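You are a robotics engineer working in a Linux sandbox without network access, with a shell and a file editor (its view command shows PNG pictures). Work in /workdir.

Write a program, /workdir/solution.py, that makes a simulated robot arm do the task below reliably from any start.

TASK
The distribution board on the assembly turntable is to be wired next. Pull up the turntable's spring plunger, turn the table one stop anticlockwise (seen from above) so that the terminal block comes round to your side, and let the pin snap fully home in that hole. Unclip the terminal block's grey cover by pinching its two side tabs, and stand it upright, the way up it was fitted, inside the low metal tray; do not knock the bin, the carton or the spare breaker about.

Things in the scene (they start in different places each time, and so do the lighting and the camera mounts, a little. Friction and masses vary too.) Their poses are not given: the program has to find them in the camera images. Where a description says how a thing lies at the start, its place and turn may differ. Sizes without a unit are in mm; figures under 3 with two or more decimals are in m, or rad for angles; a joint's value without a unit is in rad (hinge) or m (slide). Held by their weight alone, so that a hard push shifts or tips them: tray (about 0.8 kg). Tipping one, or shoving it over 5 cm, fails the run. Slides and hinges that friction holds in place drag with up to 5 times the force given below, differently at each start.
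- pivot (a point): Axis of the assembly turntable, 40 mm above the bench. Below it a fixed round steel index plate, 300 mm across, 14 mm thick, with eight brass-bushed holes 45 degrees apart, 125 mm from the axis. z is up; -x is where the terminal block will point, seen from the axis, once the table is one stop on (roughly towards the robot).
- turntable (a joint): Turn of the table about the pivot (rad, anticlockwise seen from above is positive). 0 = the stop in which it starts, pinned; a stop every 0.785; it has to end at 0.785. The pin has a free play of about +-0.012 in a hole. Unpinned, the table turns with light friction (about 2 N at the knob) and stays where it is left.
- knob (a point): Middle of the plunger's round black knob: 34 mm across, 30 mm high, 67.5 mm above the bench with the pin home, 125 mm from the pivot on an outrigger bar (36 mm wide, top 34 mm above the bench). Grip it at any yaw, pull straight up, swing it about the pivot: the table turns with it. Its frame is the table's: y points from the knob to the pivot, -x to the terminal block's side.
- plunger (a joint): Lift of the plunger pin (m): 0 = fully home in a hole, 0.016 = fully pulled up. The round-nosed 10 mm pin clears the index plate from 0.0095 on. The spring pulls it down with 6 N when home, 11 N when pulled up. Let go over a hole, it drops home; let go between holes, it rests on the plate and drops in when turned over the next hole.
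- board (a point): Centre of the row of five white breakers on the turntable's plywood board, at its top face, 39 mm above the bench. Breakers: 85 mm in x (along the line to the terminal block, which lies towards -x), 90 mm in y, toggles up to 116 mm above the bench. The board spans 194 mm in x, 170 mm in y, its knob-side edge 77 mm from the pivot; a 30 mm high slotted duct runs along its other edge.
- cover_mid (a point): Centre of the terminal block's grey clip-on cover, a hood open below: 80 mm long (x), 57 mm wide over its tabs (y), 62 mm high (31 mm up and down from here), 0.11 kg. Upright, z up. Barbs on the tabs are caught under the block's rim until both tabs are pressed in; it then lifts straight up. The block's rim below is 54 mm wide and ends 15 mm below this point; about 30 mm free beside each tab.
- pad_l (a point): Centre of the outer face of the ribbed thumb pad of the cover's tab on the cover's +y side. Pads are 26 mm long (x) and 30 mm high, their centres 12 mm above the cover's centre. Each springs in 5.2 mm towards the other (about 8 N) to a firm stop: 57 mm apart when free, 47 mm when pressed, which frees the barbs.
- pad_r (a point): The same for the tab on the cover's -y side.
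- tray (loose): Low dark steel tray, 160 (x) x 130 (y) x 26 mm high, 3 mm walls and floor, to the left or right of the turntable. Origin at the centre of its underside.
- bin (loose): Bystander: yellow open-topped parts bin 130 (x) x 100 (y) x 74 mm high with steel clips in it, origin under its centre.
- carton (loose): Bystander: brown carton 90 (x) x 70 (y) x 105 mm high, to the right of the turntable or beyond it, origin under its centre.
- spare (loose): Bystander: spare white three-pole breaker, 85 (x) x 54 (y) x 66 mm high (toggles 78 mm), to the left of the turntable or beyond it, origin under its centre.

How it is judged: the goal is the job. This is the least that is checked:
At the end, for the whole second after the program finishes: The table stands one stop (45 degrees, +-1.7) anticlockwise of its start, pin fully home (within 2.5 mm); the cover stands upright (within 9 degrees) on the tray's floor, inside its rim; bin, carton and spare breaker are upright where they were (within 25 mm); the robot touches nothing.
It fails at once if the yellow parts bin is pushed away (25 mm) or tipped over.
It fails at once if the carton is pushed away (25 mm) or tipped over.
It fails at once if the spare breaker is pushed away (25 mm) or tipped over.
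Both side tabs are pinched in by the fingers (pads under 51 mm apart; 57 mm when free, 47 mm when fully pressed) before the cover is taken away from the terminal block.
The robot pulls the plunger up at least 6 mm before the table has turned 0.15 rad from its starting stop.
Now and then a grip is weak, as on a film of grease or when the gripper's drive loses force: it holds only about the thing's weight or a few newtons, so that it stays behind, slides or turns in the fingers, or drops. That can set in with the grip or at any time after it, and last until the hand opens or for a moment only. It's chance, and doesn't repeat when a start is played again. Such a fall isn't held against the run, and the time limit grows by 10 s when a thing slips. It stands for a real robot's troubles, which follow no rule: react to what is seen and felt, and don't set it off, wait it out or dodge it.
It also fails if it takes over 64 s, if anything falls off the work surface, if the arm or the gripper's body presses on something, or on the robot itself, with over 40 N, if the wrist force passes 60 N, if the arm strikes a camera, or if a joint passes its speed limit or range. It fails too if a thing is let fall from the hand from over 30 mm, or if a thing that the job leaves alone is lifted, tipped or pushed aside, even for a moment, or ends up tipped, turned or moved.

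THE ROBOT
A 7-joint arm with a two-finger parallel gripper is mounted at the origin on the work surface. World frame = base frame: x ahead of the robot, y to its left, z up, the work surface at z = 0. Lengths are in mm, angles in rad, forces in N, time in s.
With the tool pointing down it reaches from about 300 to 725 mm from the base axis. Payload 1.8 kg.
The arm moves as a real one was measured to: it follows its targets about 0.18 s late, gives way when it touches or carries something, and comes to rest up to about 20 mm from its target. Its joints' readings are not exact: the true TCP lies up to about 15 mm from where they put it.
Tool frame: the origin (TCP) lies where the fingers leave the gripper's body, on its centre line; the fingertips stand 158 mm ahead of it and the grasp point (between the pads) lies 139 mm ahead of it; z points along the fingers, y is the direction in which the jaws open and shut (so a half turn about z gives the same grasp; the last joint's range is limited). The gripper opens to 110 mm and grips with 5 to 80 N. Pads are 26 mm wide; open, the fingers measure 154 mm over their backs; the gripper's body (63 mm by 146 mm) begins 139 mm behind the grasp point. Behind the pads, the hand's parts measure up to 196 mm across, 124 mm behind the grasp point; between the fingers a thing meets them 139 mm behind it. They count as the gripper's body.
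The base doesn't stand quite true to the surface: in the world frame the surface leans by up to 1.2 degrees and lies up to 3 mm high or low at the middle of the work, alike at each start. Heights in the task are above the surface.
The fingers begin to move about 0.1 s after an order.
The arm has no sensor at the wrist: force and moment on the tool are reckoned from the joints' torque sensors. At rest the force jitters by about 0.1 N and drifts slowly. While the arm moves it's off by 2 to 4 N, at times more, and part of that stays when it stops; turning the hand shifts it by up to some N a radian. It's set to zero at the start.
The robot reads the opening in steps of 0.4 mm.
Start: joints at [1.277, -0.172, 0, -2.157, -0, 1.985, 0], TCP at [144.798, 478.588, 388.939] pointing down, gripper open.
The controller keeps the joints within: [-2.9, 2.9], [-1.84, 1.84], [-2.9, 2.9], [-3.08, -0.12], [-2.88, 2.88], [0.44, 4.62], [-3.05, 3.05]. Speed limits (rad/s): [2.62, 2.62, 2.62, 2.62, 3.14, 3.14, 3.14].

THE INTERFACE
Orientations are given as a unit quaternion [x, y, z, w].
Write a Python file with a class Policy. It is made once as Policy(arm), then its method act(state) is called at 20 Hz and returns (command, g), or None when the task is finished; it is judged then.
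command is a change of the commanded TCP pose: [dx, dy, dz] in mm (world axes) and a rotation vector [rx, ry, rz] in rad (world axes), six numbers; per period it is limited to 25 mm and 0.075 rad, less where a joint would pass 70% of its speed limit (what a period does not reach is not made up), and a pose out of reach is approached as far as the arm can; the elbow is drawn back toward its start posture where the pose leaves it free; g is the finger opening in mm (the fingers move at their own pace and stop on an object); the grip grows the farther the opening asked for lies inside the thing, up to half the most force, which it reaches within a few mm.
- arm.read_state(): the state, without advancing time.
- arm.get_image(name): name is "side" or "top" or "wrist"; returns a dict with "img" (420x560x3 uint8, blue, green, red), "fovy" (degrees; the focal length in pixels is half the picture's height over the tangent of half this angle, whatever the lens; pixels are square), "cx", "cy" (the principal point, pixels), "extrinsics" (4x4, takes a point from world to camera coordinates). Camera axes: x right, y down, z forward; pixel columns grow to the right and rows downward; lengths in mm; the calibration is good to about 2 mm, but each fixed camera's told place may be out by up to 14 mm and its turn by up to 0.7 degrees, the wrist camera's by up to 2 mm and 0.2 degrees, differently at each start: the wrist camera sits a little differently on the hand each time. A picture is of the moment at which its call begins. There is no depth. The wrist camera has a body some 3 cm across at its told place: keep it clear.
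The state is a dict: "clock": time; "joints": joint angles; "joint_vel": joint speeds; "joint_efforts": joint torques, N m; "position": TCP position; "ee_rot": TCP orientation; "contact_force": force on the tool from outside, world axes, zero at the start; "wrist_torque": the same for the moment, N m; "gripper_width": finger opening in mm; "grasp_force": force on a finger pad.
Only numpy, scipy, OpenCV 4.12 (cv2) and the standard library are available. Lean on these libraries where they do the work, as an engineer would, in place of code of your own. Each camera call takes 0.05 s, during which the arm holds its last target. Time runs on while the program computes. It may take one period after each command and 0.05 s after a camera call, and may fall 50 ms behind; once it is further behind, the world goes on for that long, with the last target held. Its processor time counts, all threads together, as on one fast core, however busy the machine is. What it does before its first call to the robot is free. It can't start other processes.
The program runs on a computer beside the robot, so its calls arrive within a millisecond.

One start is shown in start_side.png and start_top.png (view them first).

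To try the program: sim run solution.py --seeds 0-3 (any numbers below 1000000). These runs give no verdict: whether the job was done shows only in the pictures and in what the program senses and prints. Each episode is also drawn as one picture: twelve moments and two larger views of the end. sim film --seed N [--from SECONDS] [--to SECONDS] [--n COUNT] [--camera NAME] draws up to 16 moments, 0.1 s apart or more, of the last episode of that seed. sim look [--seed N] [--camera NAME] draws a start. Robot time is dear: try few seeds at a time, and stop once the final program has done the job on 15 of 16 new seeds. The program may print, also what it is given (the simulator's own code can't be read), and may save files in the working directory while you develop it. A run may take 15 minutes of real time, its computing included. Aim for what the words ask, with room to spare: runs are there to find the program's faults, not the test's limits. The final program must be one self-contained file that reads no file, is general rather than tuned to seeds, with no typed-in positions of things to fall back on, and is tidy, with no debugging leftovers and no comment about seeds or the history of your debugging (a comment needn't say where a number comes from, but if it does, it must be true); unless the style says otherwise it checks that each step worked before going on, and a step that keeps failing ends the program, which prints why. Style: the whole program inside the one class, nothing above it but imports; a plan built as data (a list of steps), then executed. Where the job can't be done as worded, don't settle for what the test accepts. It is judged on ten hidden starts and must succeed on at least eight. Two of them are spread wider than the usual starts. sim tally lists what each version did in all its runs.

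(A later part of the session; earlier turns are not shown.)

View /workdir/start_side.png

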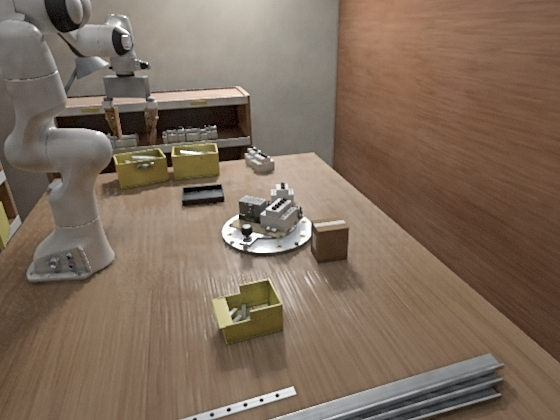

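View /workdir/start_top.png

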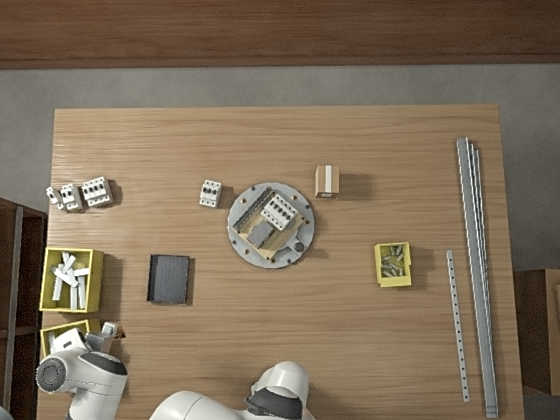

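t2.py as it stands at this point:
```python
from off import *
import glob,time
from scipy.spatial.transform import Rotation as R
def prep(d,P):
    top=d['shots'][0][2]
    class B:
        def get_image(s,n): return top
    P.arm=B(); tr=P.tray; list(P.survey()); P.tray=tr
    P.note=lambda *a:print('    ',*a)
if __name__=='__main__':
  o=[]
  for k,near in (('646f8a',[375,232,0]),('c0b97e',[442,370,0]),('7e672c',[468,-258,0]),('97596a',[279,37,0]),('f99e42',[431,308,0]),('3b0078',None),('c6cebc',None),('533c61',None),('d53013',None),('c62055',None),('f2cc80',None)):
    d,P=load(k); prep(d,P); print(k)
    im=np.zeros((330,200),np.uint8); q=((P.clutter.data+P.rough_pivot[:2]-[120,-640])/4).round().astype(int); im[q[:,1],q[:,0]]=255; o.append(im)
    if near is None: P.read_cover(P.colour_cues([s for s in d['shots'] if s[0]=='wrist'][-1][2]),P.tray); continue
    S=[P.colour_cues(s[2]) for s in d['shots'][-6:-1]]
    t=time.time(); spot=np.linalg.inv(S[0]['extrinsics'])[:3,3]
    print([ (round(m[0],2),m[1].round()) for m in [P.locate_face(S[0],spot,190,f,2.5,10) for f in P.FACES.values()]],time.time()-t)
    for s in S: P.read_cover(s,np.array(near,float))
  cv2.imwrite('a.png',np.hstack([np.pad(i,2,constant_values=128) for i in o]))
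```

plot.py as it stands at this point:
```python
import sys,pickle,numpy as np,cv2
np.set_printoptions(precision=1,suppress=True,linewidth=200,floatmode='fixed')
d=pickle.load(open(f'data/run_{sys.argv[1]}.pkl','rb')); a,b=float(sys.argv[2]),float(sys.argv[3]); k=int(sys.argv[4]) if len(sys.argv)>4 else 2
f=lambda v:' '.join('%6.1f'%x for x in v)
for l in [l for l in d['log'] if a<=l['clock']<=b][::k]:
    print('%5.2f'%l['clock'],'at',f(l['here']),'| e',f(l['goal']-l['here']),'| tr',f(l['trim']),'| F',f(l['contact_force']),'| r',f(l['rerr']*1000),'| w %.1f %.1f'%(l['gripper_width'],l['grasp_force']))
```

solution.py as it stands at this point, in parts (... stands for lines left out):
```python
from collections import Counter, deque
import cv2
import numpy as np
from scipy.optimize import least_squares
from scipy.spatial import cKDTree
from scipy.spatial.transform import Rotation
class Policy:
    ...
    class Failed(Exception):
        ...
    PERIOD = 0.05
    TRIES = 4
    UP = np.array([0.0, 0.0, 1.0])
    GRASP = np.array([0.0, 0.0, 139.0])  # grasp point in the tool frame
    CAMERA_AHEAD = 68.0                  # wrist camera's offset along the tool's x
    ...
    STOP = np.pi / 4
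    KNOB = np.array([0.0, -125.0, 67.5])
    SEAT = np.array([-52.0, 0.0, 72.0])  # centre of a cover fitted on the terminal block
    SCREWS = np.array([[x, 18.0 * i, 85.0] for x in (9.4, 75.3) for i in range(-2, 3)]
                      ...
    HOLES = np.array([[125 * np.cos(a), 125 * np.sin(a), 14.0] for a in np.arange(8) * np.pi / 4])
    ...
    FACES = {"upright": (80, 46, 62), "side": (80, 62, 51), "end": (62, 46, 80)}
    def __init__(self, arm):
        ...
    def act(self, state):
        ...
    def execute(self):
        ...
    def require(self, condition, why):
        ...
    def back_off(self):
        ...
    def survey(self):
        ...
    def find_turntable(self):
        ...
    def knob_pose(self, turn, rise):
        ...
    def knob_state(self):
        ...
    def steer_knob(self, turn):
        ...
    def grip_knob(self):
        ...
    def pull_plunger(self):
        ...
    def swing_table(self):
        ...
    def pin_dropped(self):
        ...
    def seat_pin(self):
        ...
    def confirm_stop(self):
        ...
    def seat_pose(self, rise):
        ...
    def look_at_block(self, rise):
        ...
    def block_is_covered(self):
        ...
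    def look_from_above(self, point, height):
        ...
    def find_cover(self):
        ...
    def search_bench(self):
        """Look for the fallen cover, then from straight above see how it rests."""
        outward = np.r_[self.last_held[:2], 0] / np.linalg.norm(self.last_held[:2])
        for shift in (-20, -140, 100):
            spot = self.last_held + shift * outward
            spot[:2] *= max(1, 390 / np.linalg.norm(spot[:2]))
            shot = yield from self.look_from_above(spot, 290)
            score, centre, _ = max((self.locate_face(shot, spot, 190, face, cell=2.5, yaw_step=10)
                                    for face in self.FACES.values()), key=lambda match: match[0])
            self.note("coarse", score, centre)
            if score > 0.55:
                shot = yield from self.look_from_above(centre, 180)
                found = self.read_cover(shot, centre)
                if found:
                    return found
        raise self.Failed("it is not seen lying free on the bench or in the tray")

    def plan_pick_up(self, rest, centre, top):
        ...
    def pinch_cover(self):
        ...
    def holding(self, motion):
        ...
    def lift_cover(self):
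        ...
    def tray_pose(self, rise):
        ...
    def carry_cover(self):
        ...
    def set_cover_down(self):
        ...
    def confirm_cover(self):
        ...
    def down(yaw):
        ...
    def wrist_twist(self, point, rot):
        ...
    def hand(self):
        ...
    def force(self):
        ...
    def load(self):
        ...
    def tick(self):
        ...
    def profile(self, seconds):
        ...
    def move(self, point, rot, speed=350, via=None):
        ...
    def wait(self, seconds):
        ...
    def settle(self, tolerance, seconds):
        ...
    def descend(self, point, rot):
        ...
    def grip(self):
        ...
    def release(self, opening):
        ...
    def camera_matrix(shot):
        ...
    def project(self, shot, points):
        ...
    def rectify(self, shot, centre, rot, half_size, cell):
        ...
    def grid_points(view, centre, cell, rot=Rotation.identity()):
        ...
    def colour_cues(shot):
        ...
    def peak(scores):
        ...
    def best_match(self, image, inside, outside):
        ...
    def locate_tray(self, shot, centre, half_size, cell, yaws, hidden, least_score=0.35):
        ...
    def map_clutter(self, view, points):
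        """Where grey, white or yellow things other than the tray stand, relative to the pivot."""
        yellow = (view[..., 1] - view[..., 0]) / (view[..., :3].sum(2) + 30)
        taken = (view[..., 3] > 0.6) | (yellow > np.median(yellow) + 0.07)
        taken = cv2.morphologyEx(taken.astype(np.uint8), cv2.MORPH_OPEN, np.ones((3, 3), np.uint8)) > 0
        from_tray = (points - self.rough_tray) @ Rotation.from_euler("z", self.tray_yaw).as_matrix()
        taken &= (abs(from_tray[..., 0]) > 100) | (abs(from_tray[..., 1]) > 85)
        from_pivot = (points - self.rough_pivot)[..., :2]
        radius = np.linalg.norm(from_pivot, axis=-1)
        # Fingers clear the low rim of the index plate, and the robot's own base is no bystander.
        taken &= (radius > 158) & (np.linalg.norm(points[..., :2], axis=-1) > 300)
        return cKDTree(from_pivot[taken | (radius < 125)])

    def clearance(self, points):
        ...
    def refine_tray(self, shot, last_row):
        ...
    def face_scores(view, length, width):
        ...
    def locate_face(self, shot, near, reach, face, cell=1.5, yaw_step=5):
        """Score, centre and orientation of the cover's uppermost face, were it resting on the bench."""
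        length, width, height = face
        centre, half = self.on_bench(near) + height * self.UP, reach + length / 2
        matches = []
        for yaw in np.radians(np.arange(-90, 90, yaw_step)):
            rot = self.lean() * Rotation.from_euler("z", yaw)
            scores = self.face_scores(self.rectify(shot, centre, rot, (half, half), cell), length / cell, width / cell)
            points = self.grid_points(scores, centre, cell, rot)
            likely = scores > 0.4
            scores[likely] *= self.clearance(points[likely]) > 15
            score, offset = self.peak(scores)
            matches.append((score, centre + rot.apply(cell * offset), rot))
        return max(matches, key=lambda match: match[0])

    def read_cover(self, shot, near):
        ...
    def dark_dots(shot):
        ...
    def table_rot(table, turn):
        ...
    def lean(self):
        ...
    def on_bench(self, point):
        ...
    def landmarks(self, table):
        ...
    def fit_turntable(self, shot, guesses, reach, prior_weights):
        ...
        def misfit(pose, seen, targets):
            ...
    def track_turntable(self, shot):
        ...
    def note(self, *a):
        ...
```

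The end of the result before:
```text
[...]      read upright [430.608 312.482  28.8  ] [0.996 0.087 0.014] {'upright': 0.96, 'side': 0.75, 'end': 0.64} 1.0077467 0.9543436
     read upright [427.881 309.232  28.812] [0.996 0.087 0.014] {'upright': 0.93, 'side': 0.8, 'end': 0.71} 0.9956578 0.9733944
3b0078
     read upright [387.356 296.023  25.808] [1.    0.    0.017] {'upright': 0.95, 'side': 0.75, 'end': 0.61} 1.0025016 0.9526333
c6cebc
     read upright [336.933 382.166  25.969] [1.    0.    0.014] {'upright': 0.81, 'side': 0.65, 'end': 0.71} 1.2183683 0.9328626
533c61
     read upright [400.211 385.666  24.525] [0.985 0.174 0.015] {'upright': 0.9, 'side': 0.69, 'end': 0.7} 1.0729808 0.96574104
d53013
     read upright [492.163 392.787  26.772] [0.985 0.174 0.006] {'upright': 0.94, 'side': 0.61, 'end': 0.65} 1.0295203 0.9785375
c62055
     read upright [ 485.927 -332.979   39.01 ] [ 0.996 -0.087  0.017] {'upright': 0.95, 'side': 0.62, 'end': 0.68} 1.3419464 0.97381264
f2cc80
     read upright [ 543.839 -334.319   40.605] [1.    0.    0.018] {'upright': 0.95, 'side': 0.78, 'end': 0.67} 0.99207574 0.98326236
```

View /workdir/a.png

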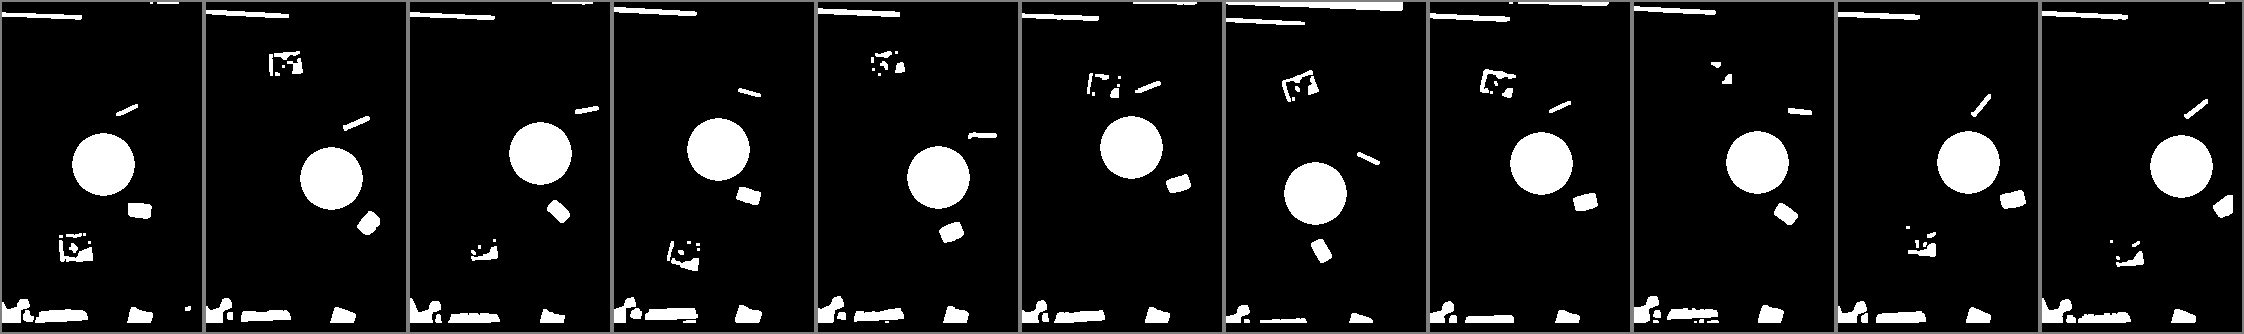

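```bash
cd /workdir; python3 - <<'E'
s=open('solution.py').read()
def rep(a,b):
    global s
    assert s.count(a)==1,(s.count(a),a); s=s.replace(a,b)
rep("yellow = (view[..., 1] - view[..., 0]) / (view","yellow = (view[..., :3] @ [-1, 2, -1]) / (view")
rep("scores[likely] *= self.clearance(points[likely]) > 15","scores[likely] *= self.clearance(points[likely]) > 22")
rep("if score > 0.55:","if score > 0.72:")
open('solution.py','w').write(s)
E
. fn.sh; mkinj "SKIP=False;COVER=True;DELAY={'3b0078':(1.8,58,.5),'646f8a':(2.1,58,.5),'97596a':(2.4,58,.5),'c0b97e':(2.7,58,.5),'f99e42':(3.0,58,.5),'7e672c':(2.55,58,.5)}"
sim run inj.py --seeds 4-9 | tee out.txt | sed 's/np.float64//g' | grep -v -e ' fit ' -e swung -e seated -e printed; python3 t2.py >/dev/null 2>&1
```

```text
seed 4: ran (57.73 s, 0.63 s of it while the program computed)
  peaks (forces smoothed over 0.04 s; joint_speed as a share of its limit): {'wrist_N': 19.08, 'joint_speed': 0.72}
      0.1 tray 0.7821589112281799 [-116  300    0] 0.0
      14.8 covered 1.0
    inject at 18.6
    19.3 s: could not carry the cover: it slipped out of the fingers.
      21.1 coarse 0.9652462005615234 [313.822  47.267  58.252]
      22.5 read inverted [310.641  52.777  27.102] [ 0.259  0.966 -0.015] {'upright': 0.94, 'side': 0.48, 'end': 0.74} 1.1284289 0.41336522
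      34.3 down [0.185 2.972 0.061] [-0.855  0.224  5.055]
      37.7 tray 0.8065550327301025 [-2 14  0] -0.05235987755982989
      37.7 read side [414.344 288.503  18.564] [ 0.     1.    -0.019] {'upright': 0.72, 'side': 0.98, 'end': 0.71} 0.538606 [(8204.462653963385), (2027.003645612294)]
    37.7 s: could not confirm the cover: it is not seen upright in the tray.
      39.6 coarse 0.9894211888313293 [417.153 288.468  44.104]
      40.8 read side [414.154 288.468  18.562] [ 0.     1.    -0.019] {'upright': 0.74, 'side': 0.99, 'end': 0.72} 0.5638275 [(8048.627820404707), (2102.4290305638383)]
      52.9 down [0.099 3.217 4.081] [-1.762 -1.575  9.006]
      56.3 tray 0.7664439082145691 [0 0 0] -0.05235987755982989
      56.3 read upright [409.293 287.872  24.005] [ 0.996 -0.087  0.016] {'upright': 0.97, 'side': 0.64, 'end': 0.51} 0.9928306 0.9655635
      56.3 final 7.2843563680650565 -6.256044697566416
    Done in 56.3 s.
    key 3b0078
seed 5: stopped at 26.34 s: the arm or the gripper's body pressed on something with over 40 N (26.34 s, 0.28 s of it while the program computed)
  peaks (forces smoothed over 0.04 s; joint_speed as a share of its limit): {'wrist_N': 20.26, 'joint_speed': 0.73}
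      0.1 tray 0.7835373878479004 [-152 -396    0] 0.10471975511965978
      14.9 covered 1.0
    inject at 19.041700000000002
    19.8 s: could not carry the cover: it slipped out of the fingers.
      21.6 coarse 0.9838418960571289 [242.261 -70.779  61.7  ]
      23.1 read inverted [241.86  -64.084  30.579] [-0.5    0.866 -0.021] {'upright': 0.93, 'side': 0.48, 'end': 0.88} 0.97554076 0.3707481
seed 6: ran (35.32 s, 0.37 s of it while the program computed)
  peaks (forces smoothed over 0.04 s; joint_speed as a share of its limit): {'wrist_N': 20.46, 'joint_speed': 0.47}
      0.1 tray 0.7523213624954224 [-132 -396    0] 0.10471975511965978
      14.7 covered 1.0
    inject at 18.8917
    19.6 s: could not carry the cover: it slipped out of the fingers.
      21.5 coarse 0.9784261584281921 [ 355.024 -170.203   66.611]
      22.7 read upright [ 357.022 -167.51    35.58 ] [ 0.985 -0.173  0.015] {'upright': 0.92, 'side': 0.44, 'end': 0.59} 1.0209155 0.9629845
      29.4 tray 0.30051544308662415 [-12   8   0] 0.10471975511965978
      31.6 down [-0.013  0.562 -1.027] [-4.039  2.772 13.308]
      33.9 tray 0.7993451952934265 [0 0 0] 0.10471975511965978
      33.9 read upright [ 362.239 -397.92    40.239] [0.996 0.087 0.01 ] {'upright': 0.97, 'side': 0.58, 'end': 0.62} 1.0287552 0.9797606
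      33.9 final -3.0257276250811294 -1.4474014081287687
    Done in 33.9 s.
    key 97596a
seed 7: ran (58.84 s, 0.49 s of it while the program computed)
  peaks (forces smoothed over 0.04 s; joint_speed as a share of its limit): {'wrist_N': 19.96, 'joint_speed': 0.73}
      0.1 tray 0.7947515249252319 [-48 352   0] 0.0
      15.0 covered 1.0
    inject at 19.7
      20.4 tray 0.3841962218284607 [ 4 14  0] 0.0
    20.4 s: could not set the cover down: it slipped out of the fingers.
      22.4 coarse 0.993860125541687 [459.236 341.126  47.312]
      23.5 read side [454.59  342.076  21.717] [ 0.5    0.866 -0.008] {'upright': 0.66, 'side': 0.99, 'end': 0.75} 0.37633234 [(10404.148452610074), (3197.654480810945)]
    28.1 s: could not pinch the cover: the hand did not get there.
      31.3 coarse 0.9453964829444885 [491.054 361.597  76.449]
      32.4 read end [487.702 361.505  36.395] [ 0.423  0.906 -0.01 ] {'upright': 0.6, 'side': 0.6, 'end': 0.94} 1.1484948 [np.float32(36.943054), np.float32(64.44252)]
    37.1 s: could not pinch the cover: the hand did not get there.
      40.3 coarse 0.9659785628318787 [513.862 383.738  76.406]
      41.4 read end [509.249 384.839  36.308] [-0.087  0.996 -0.02 ] {'upright': 0.47, 'side': 0.45, 'end': 0.93} 0.9986107 [np.float32(58.6298), np.float32(26.285324)]
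      54.7 down [1.249 2.92  3.112] [-1.787 -1.744  6.674]
      57.4 tray 0.6717008352279663 [0 2 0] 0.0
      57.4 read upright [454.854 354.4    26.986] [1.    0.    0.017] {'upright': 0.98, 'side': 0.71, 'end': 0.57} 1.000719 0.96245366
      57.4 final -7.499205704986366 -1.5009128617870715
    Done in 57.4 s.
    key c0b97e
seed 8: ran (40.35 s, 0.35 s of it while the program computed)
  peaks (forces smoothed over 0.04 s; joint_speed as a share of its limit): {'wrist_N': 19.53, 'joint_speed': 0.72}
      0.1 tray 0.7510495185852051 [-52 328   0] 0.0
      14.6 covered 1.0
    inject at 19.625
    20.3 s: could not carry the cover: it slipped out of the fingers.
      22.3 coarse 0.9972639679908752 [439.785 353.325  46.285]
      23.5 read side [438.048 354.541  20.733] [-0.173  0.985 -0.025] {'upright': 0.79, 'side': 0.99, 'end': 0.78} 0.60547286 [(10752.448395310246), (3310.9568227126197)]
      35.5 down [-1.476  1.824 -0.821] [-1.517  0.226  7.67 ]
      38.9 tray 0.8547922372817993 [ 4 10  0] 0.0
      38.9 read upright [462.379 311.682  27.562] [1.    0.    0.014] {'upright': 0.95, 'side': 0.8, 'end': 0.58} 0.99875534 0.95559824
      38.9 final 4.496583276520369 -17.99455879004438
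    Done in 38.9 s.
    key f99e42
seed 9: ran (31.57 s, 0.27 s of it while the program computed)
  peaks (forces smoothed over 0.04 s; joint_speed as a share of its limit): {'wrist_N': 20.08, 'joint_speed': 0.45}
      0.1 tray 0.7965698838233948 [ -40 -352    0] 0.10471975511965978
      15.1 covered 1.0
    inject at 19.6583
    18.1 s: could not lift the cover: it slipped out of the fingers.
      20.0 covered 1.0
      25.5 tray 0.27886706590652466 [-10   2   0] 0.15707963267948966
      27.9 down [-0.62   2.676 -8.939] [1.192 0.5   6.982]
      30.2 tray 0.6277035474777222 [0 2 0] 0.10471975511965977
      30.2 read upright [ 443.283 -370.124   43.287] [0.985 0.174 0.007] {'upright': 0.94, 'side': 0.49, 'end': 0.62} 0.9952108 0.94546086
      30.2 final -1.3918590660721266 -1.6004870790363592
    Done in 30.2 s.
    key 7e672c
seed 4 drawn, picture: /workdir/pics/film_55_4.png
seed 5 drawn, picture: /workdir/pics/film_55_5.png
seed 6 drawn, picture: /workdir/pics/film_55_6.png
seed 7 drawn, picture: /workdir/pics/film_55_7.png
seed 8 drawn, picture: /workdir/pics/film_55_8.png
seed 9 drawn, picture: /workdir/pics/film_55_9.png
6 run
```

```bash
cd /workdir; python3 plot.py c0b97e 23.5 29 5; python3 plot.py 7e672c 16.5 18.5 2; python3 - <<'E'
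import pickle,numpy as np
np.set_printoptions(precision=2,suppress=True)
for k in ('c0b97e','3b0078'):
  for l in pickle.load(open(f'data/run_{k}.pkl','rb'))['log'][440::30]: print(round(l['clock'],1),l['joints'],l['trim'].round())
E
```

View /workdir/pics/film_55_7.png

View /workdir/pics/film_55_5.png

```text
23.52 at  388.9  320.1  165.9 | e    6.0   -0.2    9.5 | tr    2.2    3.6    4.4 | F   -1.5   -2.9   -1.9 | r   -6.4  -21.7    1.0 | w 110.0 0.0
23.82 at  396.1  323.1  174.7 | e    7.0    1.0   -6.2 | tr    3.5    2.1    6.1 | F    1.0   -2.6   -1.0 | r  -72.3   77.1   71.5 | w 103.2 0.0
24.07 at  397.0  319.8  178.1 | e   22.9   13.1  -24.0 | tr    3.2    1.5    5.3 | F   -1.4   -3.2   -0.1 | r -142.6  176.2  158.8 | w 102.8 0.0
24.32 at  409.1  322.7  170.3 | e   30.4   20.4  -33.0 | tr    3.2    1.5    5.3 | F    0.3   -0.6    1.6 | r -164.4  202.0  189.1 | w 102.8 0.0
24.57 at  408.7  314.0  130.2 | e   46.4   37.1   -6.2 | tr    3.2    1.5    5.3 | F    0.1    0.5   -0.1 | r  -88.0  122.2  160.2 | w 102.8 0.0
24.82 at  397.5  300.9   86.4 | e   63.4   53.2   32.6 | tr    4.0    2.4    6.8 | F    0.3    0.3   -2.9 | r   51.2  -23.8   89.2 | w 102.8 0.0
25.07 at  417.1  314.1   65.3 | e   43.8   40.0   53.7 | tr    8.5    7.1   14.0 | F   -1.8   -1.2   -8.9 | r   76.9  -51.5   49.2 | w 102.8 0.0
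25.32 at  466.3  359.0  135.3 | e   -5.4   -4.9  -16.3 | tr   10.1    8.6   16.6 | F    0.6    1.9    2.4 | r  -90.8   90.2   28.1 | w 102.8 0.0
25.57 at  465.5  356.5  149.3 | e   -4.5   -2.3  -30.3 | tr    8.3    7.5    7.1 | F    1.2   -0.4    2.3 | r  -83.9   83.4   13.0 | w 102.8 0.0
25.82 at  459.2  351.0  123.1 | e    1.8    3.1   -4.1 | tr    8.1    8.0   -0.2 | F    1.0    0.8   -2.1 | r  -46.8   54.5    3.4 | w 102.8 0.0
26.07 at  453.4  345.6  114.4 | e    7.5    8.5    4.6 | tr   11.5   12.2    1.6 | F   -0.1    0.3   -1.7 | r  -24.0   30.2   -0.4 | w 102.8 0.0
26.32 at  449.6  342.3  117.1 | e   11.4   11.9    2.0 | tr   17.8   19.0    3.7 | F   -0.2    1.2   -2.5 | r  -13.0   15.4   -3.1 | w 102.8 0.0
26.57 at  448.1  341.5  118.1 | e   12.8   12.7  -11.2 | tr   24.7   25.9    4.0 | F    1.1    1.3   -1.8 | r   -9.9   10.3   -4.4 | w 102.8 0.0
26.82 at  444.7  339.7  108.6 | e   16.2   14.4  -30.1 | tr   31.8   32.5    3.9 | F    1.8    1.2   -2.4 | r   -1.2   -3.0   -0.7 | w 102.8 0.0
27.07 at  444.4  338.5   80.6 | e   16.5   15.7  -28.6 | tr   39.1   39.1    3.9 | F    0.7   -0.3   -0.3 | r    5.4  -13.7   -5.7 | w 102.8 0.0
27.32 at  447.8  334.4   59.8 | e   13.2   19.8  -15.8 | tr   45.2   46.6    3.8 | F    1.3   -1.1    5.7 | r   18.3   -9.7  -11.0 | w 103.2 3.7
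27.57 at  451.3  336.8   59.4 | e    9.6   17.3  -15.3 | tr   50.0   54.8    2.3 | F    0.2   -2.1    2.7 | r   10.3    2.2  -13.6 | w 103.2 2.6
27.82 at  453.2  339.4   58.2 | e    7.7   14.7  -14.2 | tr   53.6   61.5   -3.8 | F    1.5   -3.4    4.9 | r    3.8   12.4  -11.0 | w 103.2 3.1
28.07 at  454.1  340.2   57.1 | e    6.8   14.0  -13.1 | tr   56.9   68.1  -10.1 | F    2.3   -3.8    7.6 | r    3.3   18.8   -7.5 | w 103.2 4.1
28.32 at  456.3  342.0   55.3 | e   -2.1   -1.8    1.6 | tr   56.9   68.6  -10.6 | F    3.5   -0.6    4.7 | r   -6.7    6.8    0.0 | w 103.2 2.8
28.57 at  453.3  347.0   42.0 | e    0.8   -6.8   14.9 | tr   57.7   68.4   -7.4 | F    0.7    1.2   -1.2 | r  -23.9   -5.3   -2.5 | w 109.2 0.3
28.82 at  451.5  347.1   38.0 | e    2.6   -6.9   26.7 | tr   59.0   64.5    0.4 | F    0.8    1.4   -2.2 | r  -23.2  -10.6   -3.6 | w 110.0 0.1
16.51 at  580.6  -63.8   88.1 | e    2.1   -0.9   -1.1 | tr    5.6   -1.2    3.8 | F   -4.1   -2.7   -1.2 | r    0.9   -2.1    0.2 | w 80.1 0.0
16.61 at  581.4  -63.9   88.6 | e    1.3   -0.8   -1.6 | tr    6.0   -1.4    3.4 | F   -3.9   -3.5   -2.0 | r    1.1   -0.4    0.2 | w 80.1 0.0
16.71 at  581.9  -63.9   88.8 | e    0.8   -0.8   -1.9 | tr    6.3   -1.6    2.9 | F   -3.8   -3.3   -1.7 | r    1.2    0.7    0.1 | w 80.1 0.0
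16.81 at  582.1  -63.9   88.9 | e    0.6   -0.7   -1.9 | tr    6.4   -1.8    2.4 | F   -4.0   -3.5   -1.6 | r    1.3    1.2    0.1 | w 80.1 0.0
16.91 at  582.1  -63.9   88.9 | e    0.6   -0.7   -1.9 | tr    6.4   -1.8    2.4 | F   -3.8   -3.5   -1.7 | r    1.3    1.4    0.1 | w 80.1 0.0
17.01 at  582.1  -63.9   88.9 | e    0.6   -0.7   -1.9 | tr    6.4   -1.8    2.4 | F   -3.8   -3.5   -1.6 | r    1.3    1.4    0.1 | w 71.1 0.0
17.11 at  582.3  -62.3   89.2 | e    0.4   -2.3   -2.2 | tr    6.4   -1.8    2.4 | F   -2.4   -2.5   -1.7 | r    0.2    1.5   -1.6 | w 43.1 40.0
17.21 at  582.8  -61.1   89.1 | e   -0.1   -3.5   -2.1 | tr    6.4   -1.8    2.4 | F   -3.2   -2.8   -0.7 | r    0.1    2.3   -2.9 | w 43.1 40.0
17.31 at  582.8  -61.6   89.1 | e   -0.1   -3.0   -0.3 | tr    6.4   -2.7    1.9 | F   -2.9   -3.8   -3.3 | r    0.2    2.4   -2.1 | w 43.5 24.1
17.41 at  582.7  -62.5   88.8 | e   -0.1   -2.0    5.3 | tr    6.4   -3.3    1.7 | F   -2.8   -1.6   -1.2 | r    0.2    2.0   -0.8 | w 43.8 19.2
17.51 at  582.7  -62.4   88.9 | e   -0.3   -1.8   13.5 | tr    6.4   -3.8    1.7 | F   -3.2   -2.0   -1.6 | r    0.2    2.1   -0.8 | w 43.8 19.1
17.61 at  583.3  -62.4   89.3 | e   -0.9   -1.7   23.3 | tr    6.3   -4.4    1.7 | F   -4.0   -1.6   -3.0 | r    0.2    3.1   -1.0 | w 44.2 19.1
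17.71 at  585.1  -61.9   91.2 | e   -2.9   -1.8   32.6 | tr    5.8   -5.1    1.8 | F   -4.4   -0.6   -2.3 | r    0.2    6.0   -1.9 | w 44.2 19.1
17.81 at  587.0  -61.4   96.2 | e   -5.0   -2.0   38.4 | tr    4.7   -5.8    1.9 | F   -5.0    0.2   -3.0 | r   -0.0    6.4   -2.7 | w 44.2 19.1
17.91 at  587.6  -61.4  105.3 | e   -5.7   -1.9   38.7 | tr    3.4   -6.6    1.9 | F   -5.9   -0.8   -3.4 | r   -0.5    3.4   -2.4 | w 43.5 19.1
18.01 at  587.5  -62.0  117.1 | e   -5.7   -1.0   33.8 | tr    2.0   -7.1    2.0 | F   -3.6   -0.6   -1.9 | r   -0.9    2.2   -0.7 | w 42.7 19.1
18.11 at  586.4  -59.7  129.2 | e    0.0    0.0    0.0 | tr    0.4   -8.1    2.9 | F   -5.0    2.1   -3.9 | r    0.0    0.0    0.0 | w 23.8 0.9
18.21 at  587.8  -58.5  140.5 | e   -1.4   -1.1  -11.3 | tr   -0.7   -9.2    5.6 | F   -1.8   -2.3    0.8 | r    4.7    8.9   -6.8 | w 3.0 0.0
18.31 at  588.3  -61.8  143.0 | e   -1.9    2.1  -13.8 | tr   -1.8   -9.2    5.5 | F   -3.2   -2.3   -1.2 | r    5.1   13.2   -1.5 | w 0.4 0.0
18.41 at  586.8  -65.2  139.7 | e   -0.4    5.5  -10.6 | tr   -2.7   -8.5    5.2 | F   -2.6   -3.8   -1.6 | r    4.7    7.6    4.5 | w 0.4 0.0
22.6 [ 0.59 -0.28  0.11 -2.17  0.    1.88  0.37] [-9. -2. -3.]
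24.1 [ 0.62  0.03  0.08 -2.1  -0.04  2.01  0.27] [3. 1. 5.]
25.6 [ 0.79  1.12 -0.04 -0.53 -0.21  1.   -0.3 ] [8. 7. 5.]
27.1 [ 0.87  1.26 -0.26 -0.51 -0.03  1.   -0.37] [40. 40.  4.]
28.6 [ 0.86  1.32 -0.26 -0.47 -0.01  1.05 -0.35] [58. 68. -6.]
30.1 [ 0.92  0.92 -0.3  -0.78 -0.03  1.19 -0.24] [64. 54.  3.]
31.7 [ 0.95 -0.17 -0.22 -2.08 -0.1   1.89  0.47] [49. 63.  0.]
33.3 [ 0.81  0.35 -0.13 -1.67 -0.01  1.74  0.05] [54. 69.  5.]
34.8 [ 0.85  1.15 -0.2  -0.52 -0.09  1.05 -0.39] [82. 74. 11.]
36.3 [ 0.91  1.28 -0.36 -0.51 -0.02  1.02 -0.47] [122. 116.  18.]
37.8 [ 0.9   1.26 -0.33 -0.54 -0.02  1.09 -0.45] [139. 138.  21.]
39.3 [ 0.96  0.69 -0.34 -0.98 -0.06  1.34 -0.11] [144. 127.  23.]
40.9 [ 0.96  0.03 -0.26 -1.95 -0.09  1.97  0.46] [116. 137.  13.]
42.4 [ 0.82  0.4  -0.09 -1.64 -0.01  1.81 -0.13] [111. 145.   8.]
43.9 [ 0.92  0.9  -0.06 -0.96 -0.27  1.36 -0.83] [139. 133.  21.]
45.4 [ 1.03  1.23 -0.31 -0.54 -0.28  1.19 -0.89] [164. 138.  35.]
46.9 [ 1.06  1.33 -0.44 -0.49 -0.15  1.23 -0.83] [164. 146.  33.]
48.4 [ 1.1   1.25 -0.57 -0.46 -0.09  1.12 -0.92] [170. 156.  35.]
49.9 [ 1.5   0.27 -0.66 -1.95 -0.6   2.19  0.43] [170. 158.  47.]
51.4 [ 1.34 -0.09 -0.35 -2.48 -1.42  2.21  1.94] [162. 167.  18.]
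52.9 [ 1.14 -0.01 -0.23 -2.52 -1.44  2.47  2.13] [137. 191. -19.]
54.4 [ 1.03  0.18 -0.15 -2.47 -1.68  2.56  2.41] [142. 199. -23.]
55.9 [ 0.98  0.01 -0.1  -2.5  -1.48  2.56  2.16] [133. 181. -26.]
22.6 [ 0.13 -1.06  0.06 -2.99  0.03  1.94  0.06] [ 0.  6. -4.]
24.1 [ 0.35 -0.08  0.26 -2.46 -0.38  1.81 -0.3 ] [ 3.  7. -1.]
25.6 [ 0.48  0.04  0.18 -2.38 -0.47  1.71 -0.4 ] [-0. -6.  7.]
27.1 [ 0.57  0.19  0.08 -2.41 -0.51  1.87 -0.31] [8. 3. 1.]
28.6 [ 0.63  0.13  0.02 -2.39 -0.49  1.82 -0.33] [-1.  1. -2.]
30.1 [ 0.62 -0.23 -0.1  -2.48 -0.23  2.01 -0.74] [-5. -2.  9.]
31.6 [ 0.89 -0.21 -0.67 -2.65  0.99  2.41 -2.15] [6. 4. 7.]
33.1 [ 0.67  0.03 -0.44 -2.6   1.25  2.35 -2.4 ] [9. 7. 6.]
34.6 [ 0.46  0.15 -0.23 -2.56  1.4   2.34 -2.56] [6. 3. 1.]
36.1 [ 0.38 -0.19 -0.07 -2.69  1.1   2.46 -1.99] [-7. -4.  1.]
37.6 [ 0.09 -0.4   0.56 -2.56  0.24  2.24  0.14] [-4. -0.  4.]
39.2 [ 0.32 -0.49  0.28 -2.42  0.12  1.95  0.22] [-4. -2.  2.]
41.0 [ 0.46 -0.26  0.21 -2.46  0.04  2.19  0.33] [0. 3. 8.]
42.5 [ 0.73  0.52  0.18 -1.65 -0.42  1.53 -0.35] [-1.  2.  7.]
44.0 [ 0.93  0.61 -0.   -1.56 -0.48  1.48 -0.51] [-2. -4. 10.]
45.5 [ 0.99  0.7  -0.09 -1.61 -0.42  1.62 -0.5 ] [1. 8. 6.]
47.0 [ 1.03  0.7  -0.14 -1.57 -0.39  1.63 -0.5 ] [-1.  5.  1.]
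48.5 [ 0.99  0.34 -0.17 -1.83 -0.3   1.78 -0.62] [-7. -4. 13.]
50.0 [ 0.98 -0.3  -0.68 -2.71  0.96  2.54 -2.03] [-4. 10.  9.]
51.5 [ 0.83 -0.09 -0.55 -2.66  1.27  2.43 -2.33] [5. 5. 6.]
53.0 [ 0.6   0.1  -0.31 -2.6   1.47  2.38 -2.52] [8. 6. 2.]
54.5 [ 0.47 -0.19 -0.17 -2.68  1.18  2.44 -2.14] [-7. -4.  1.]
56.0 [ 0.12 -0.38  0.57 -2.56  0.23  2.28  0.15] [-6. -1.  4.]
```

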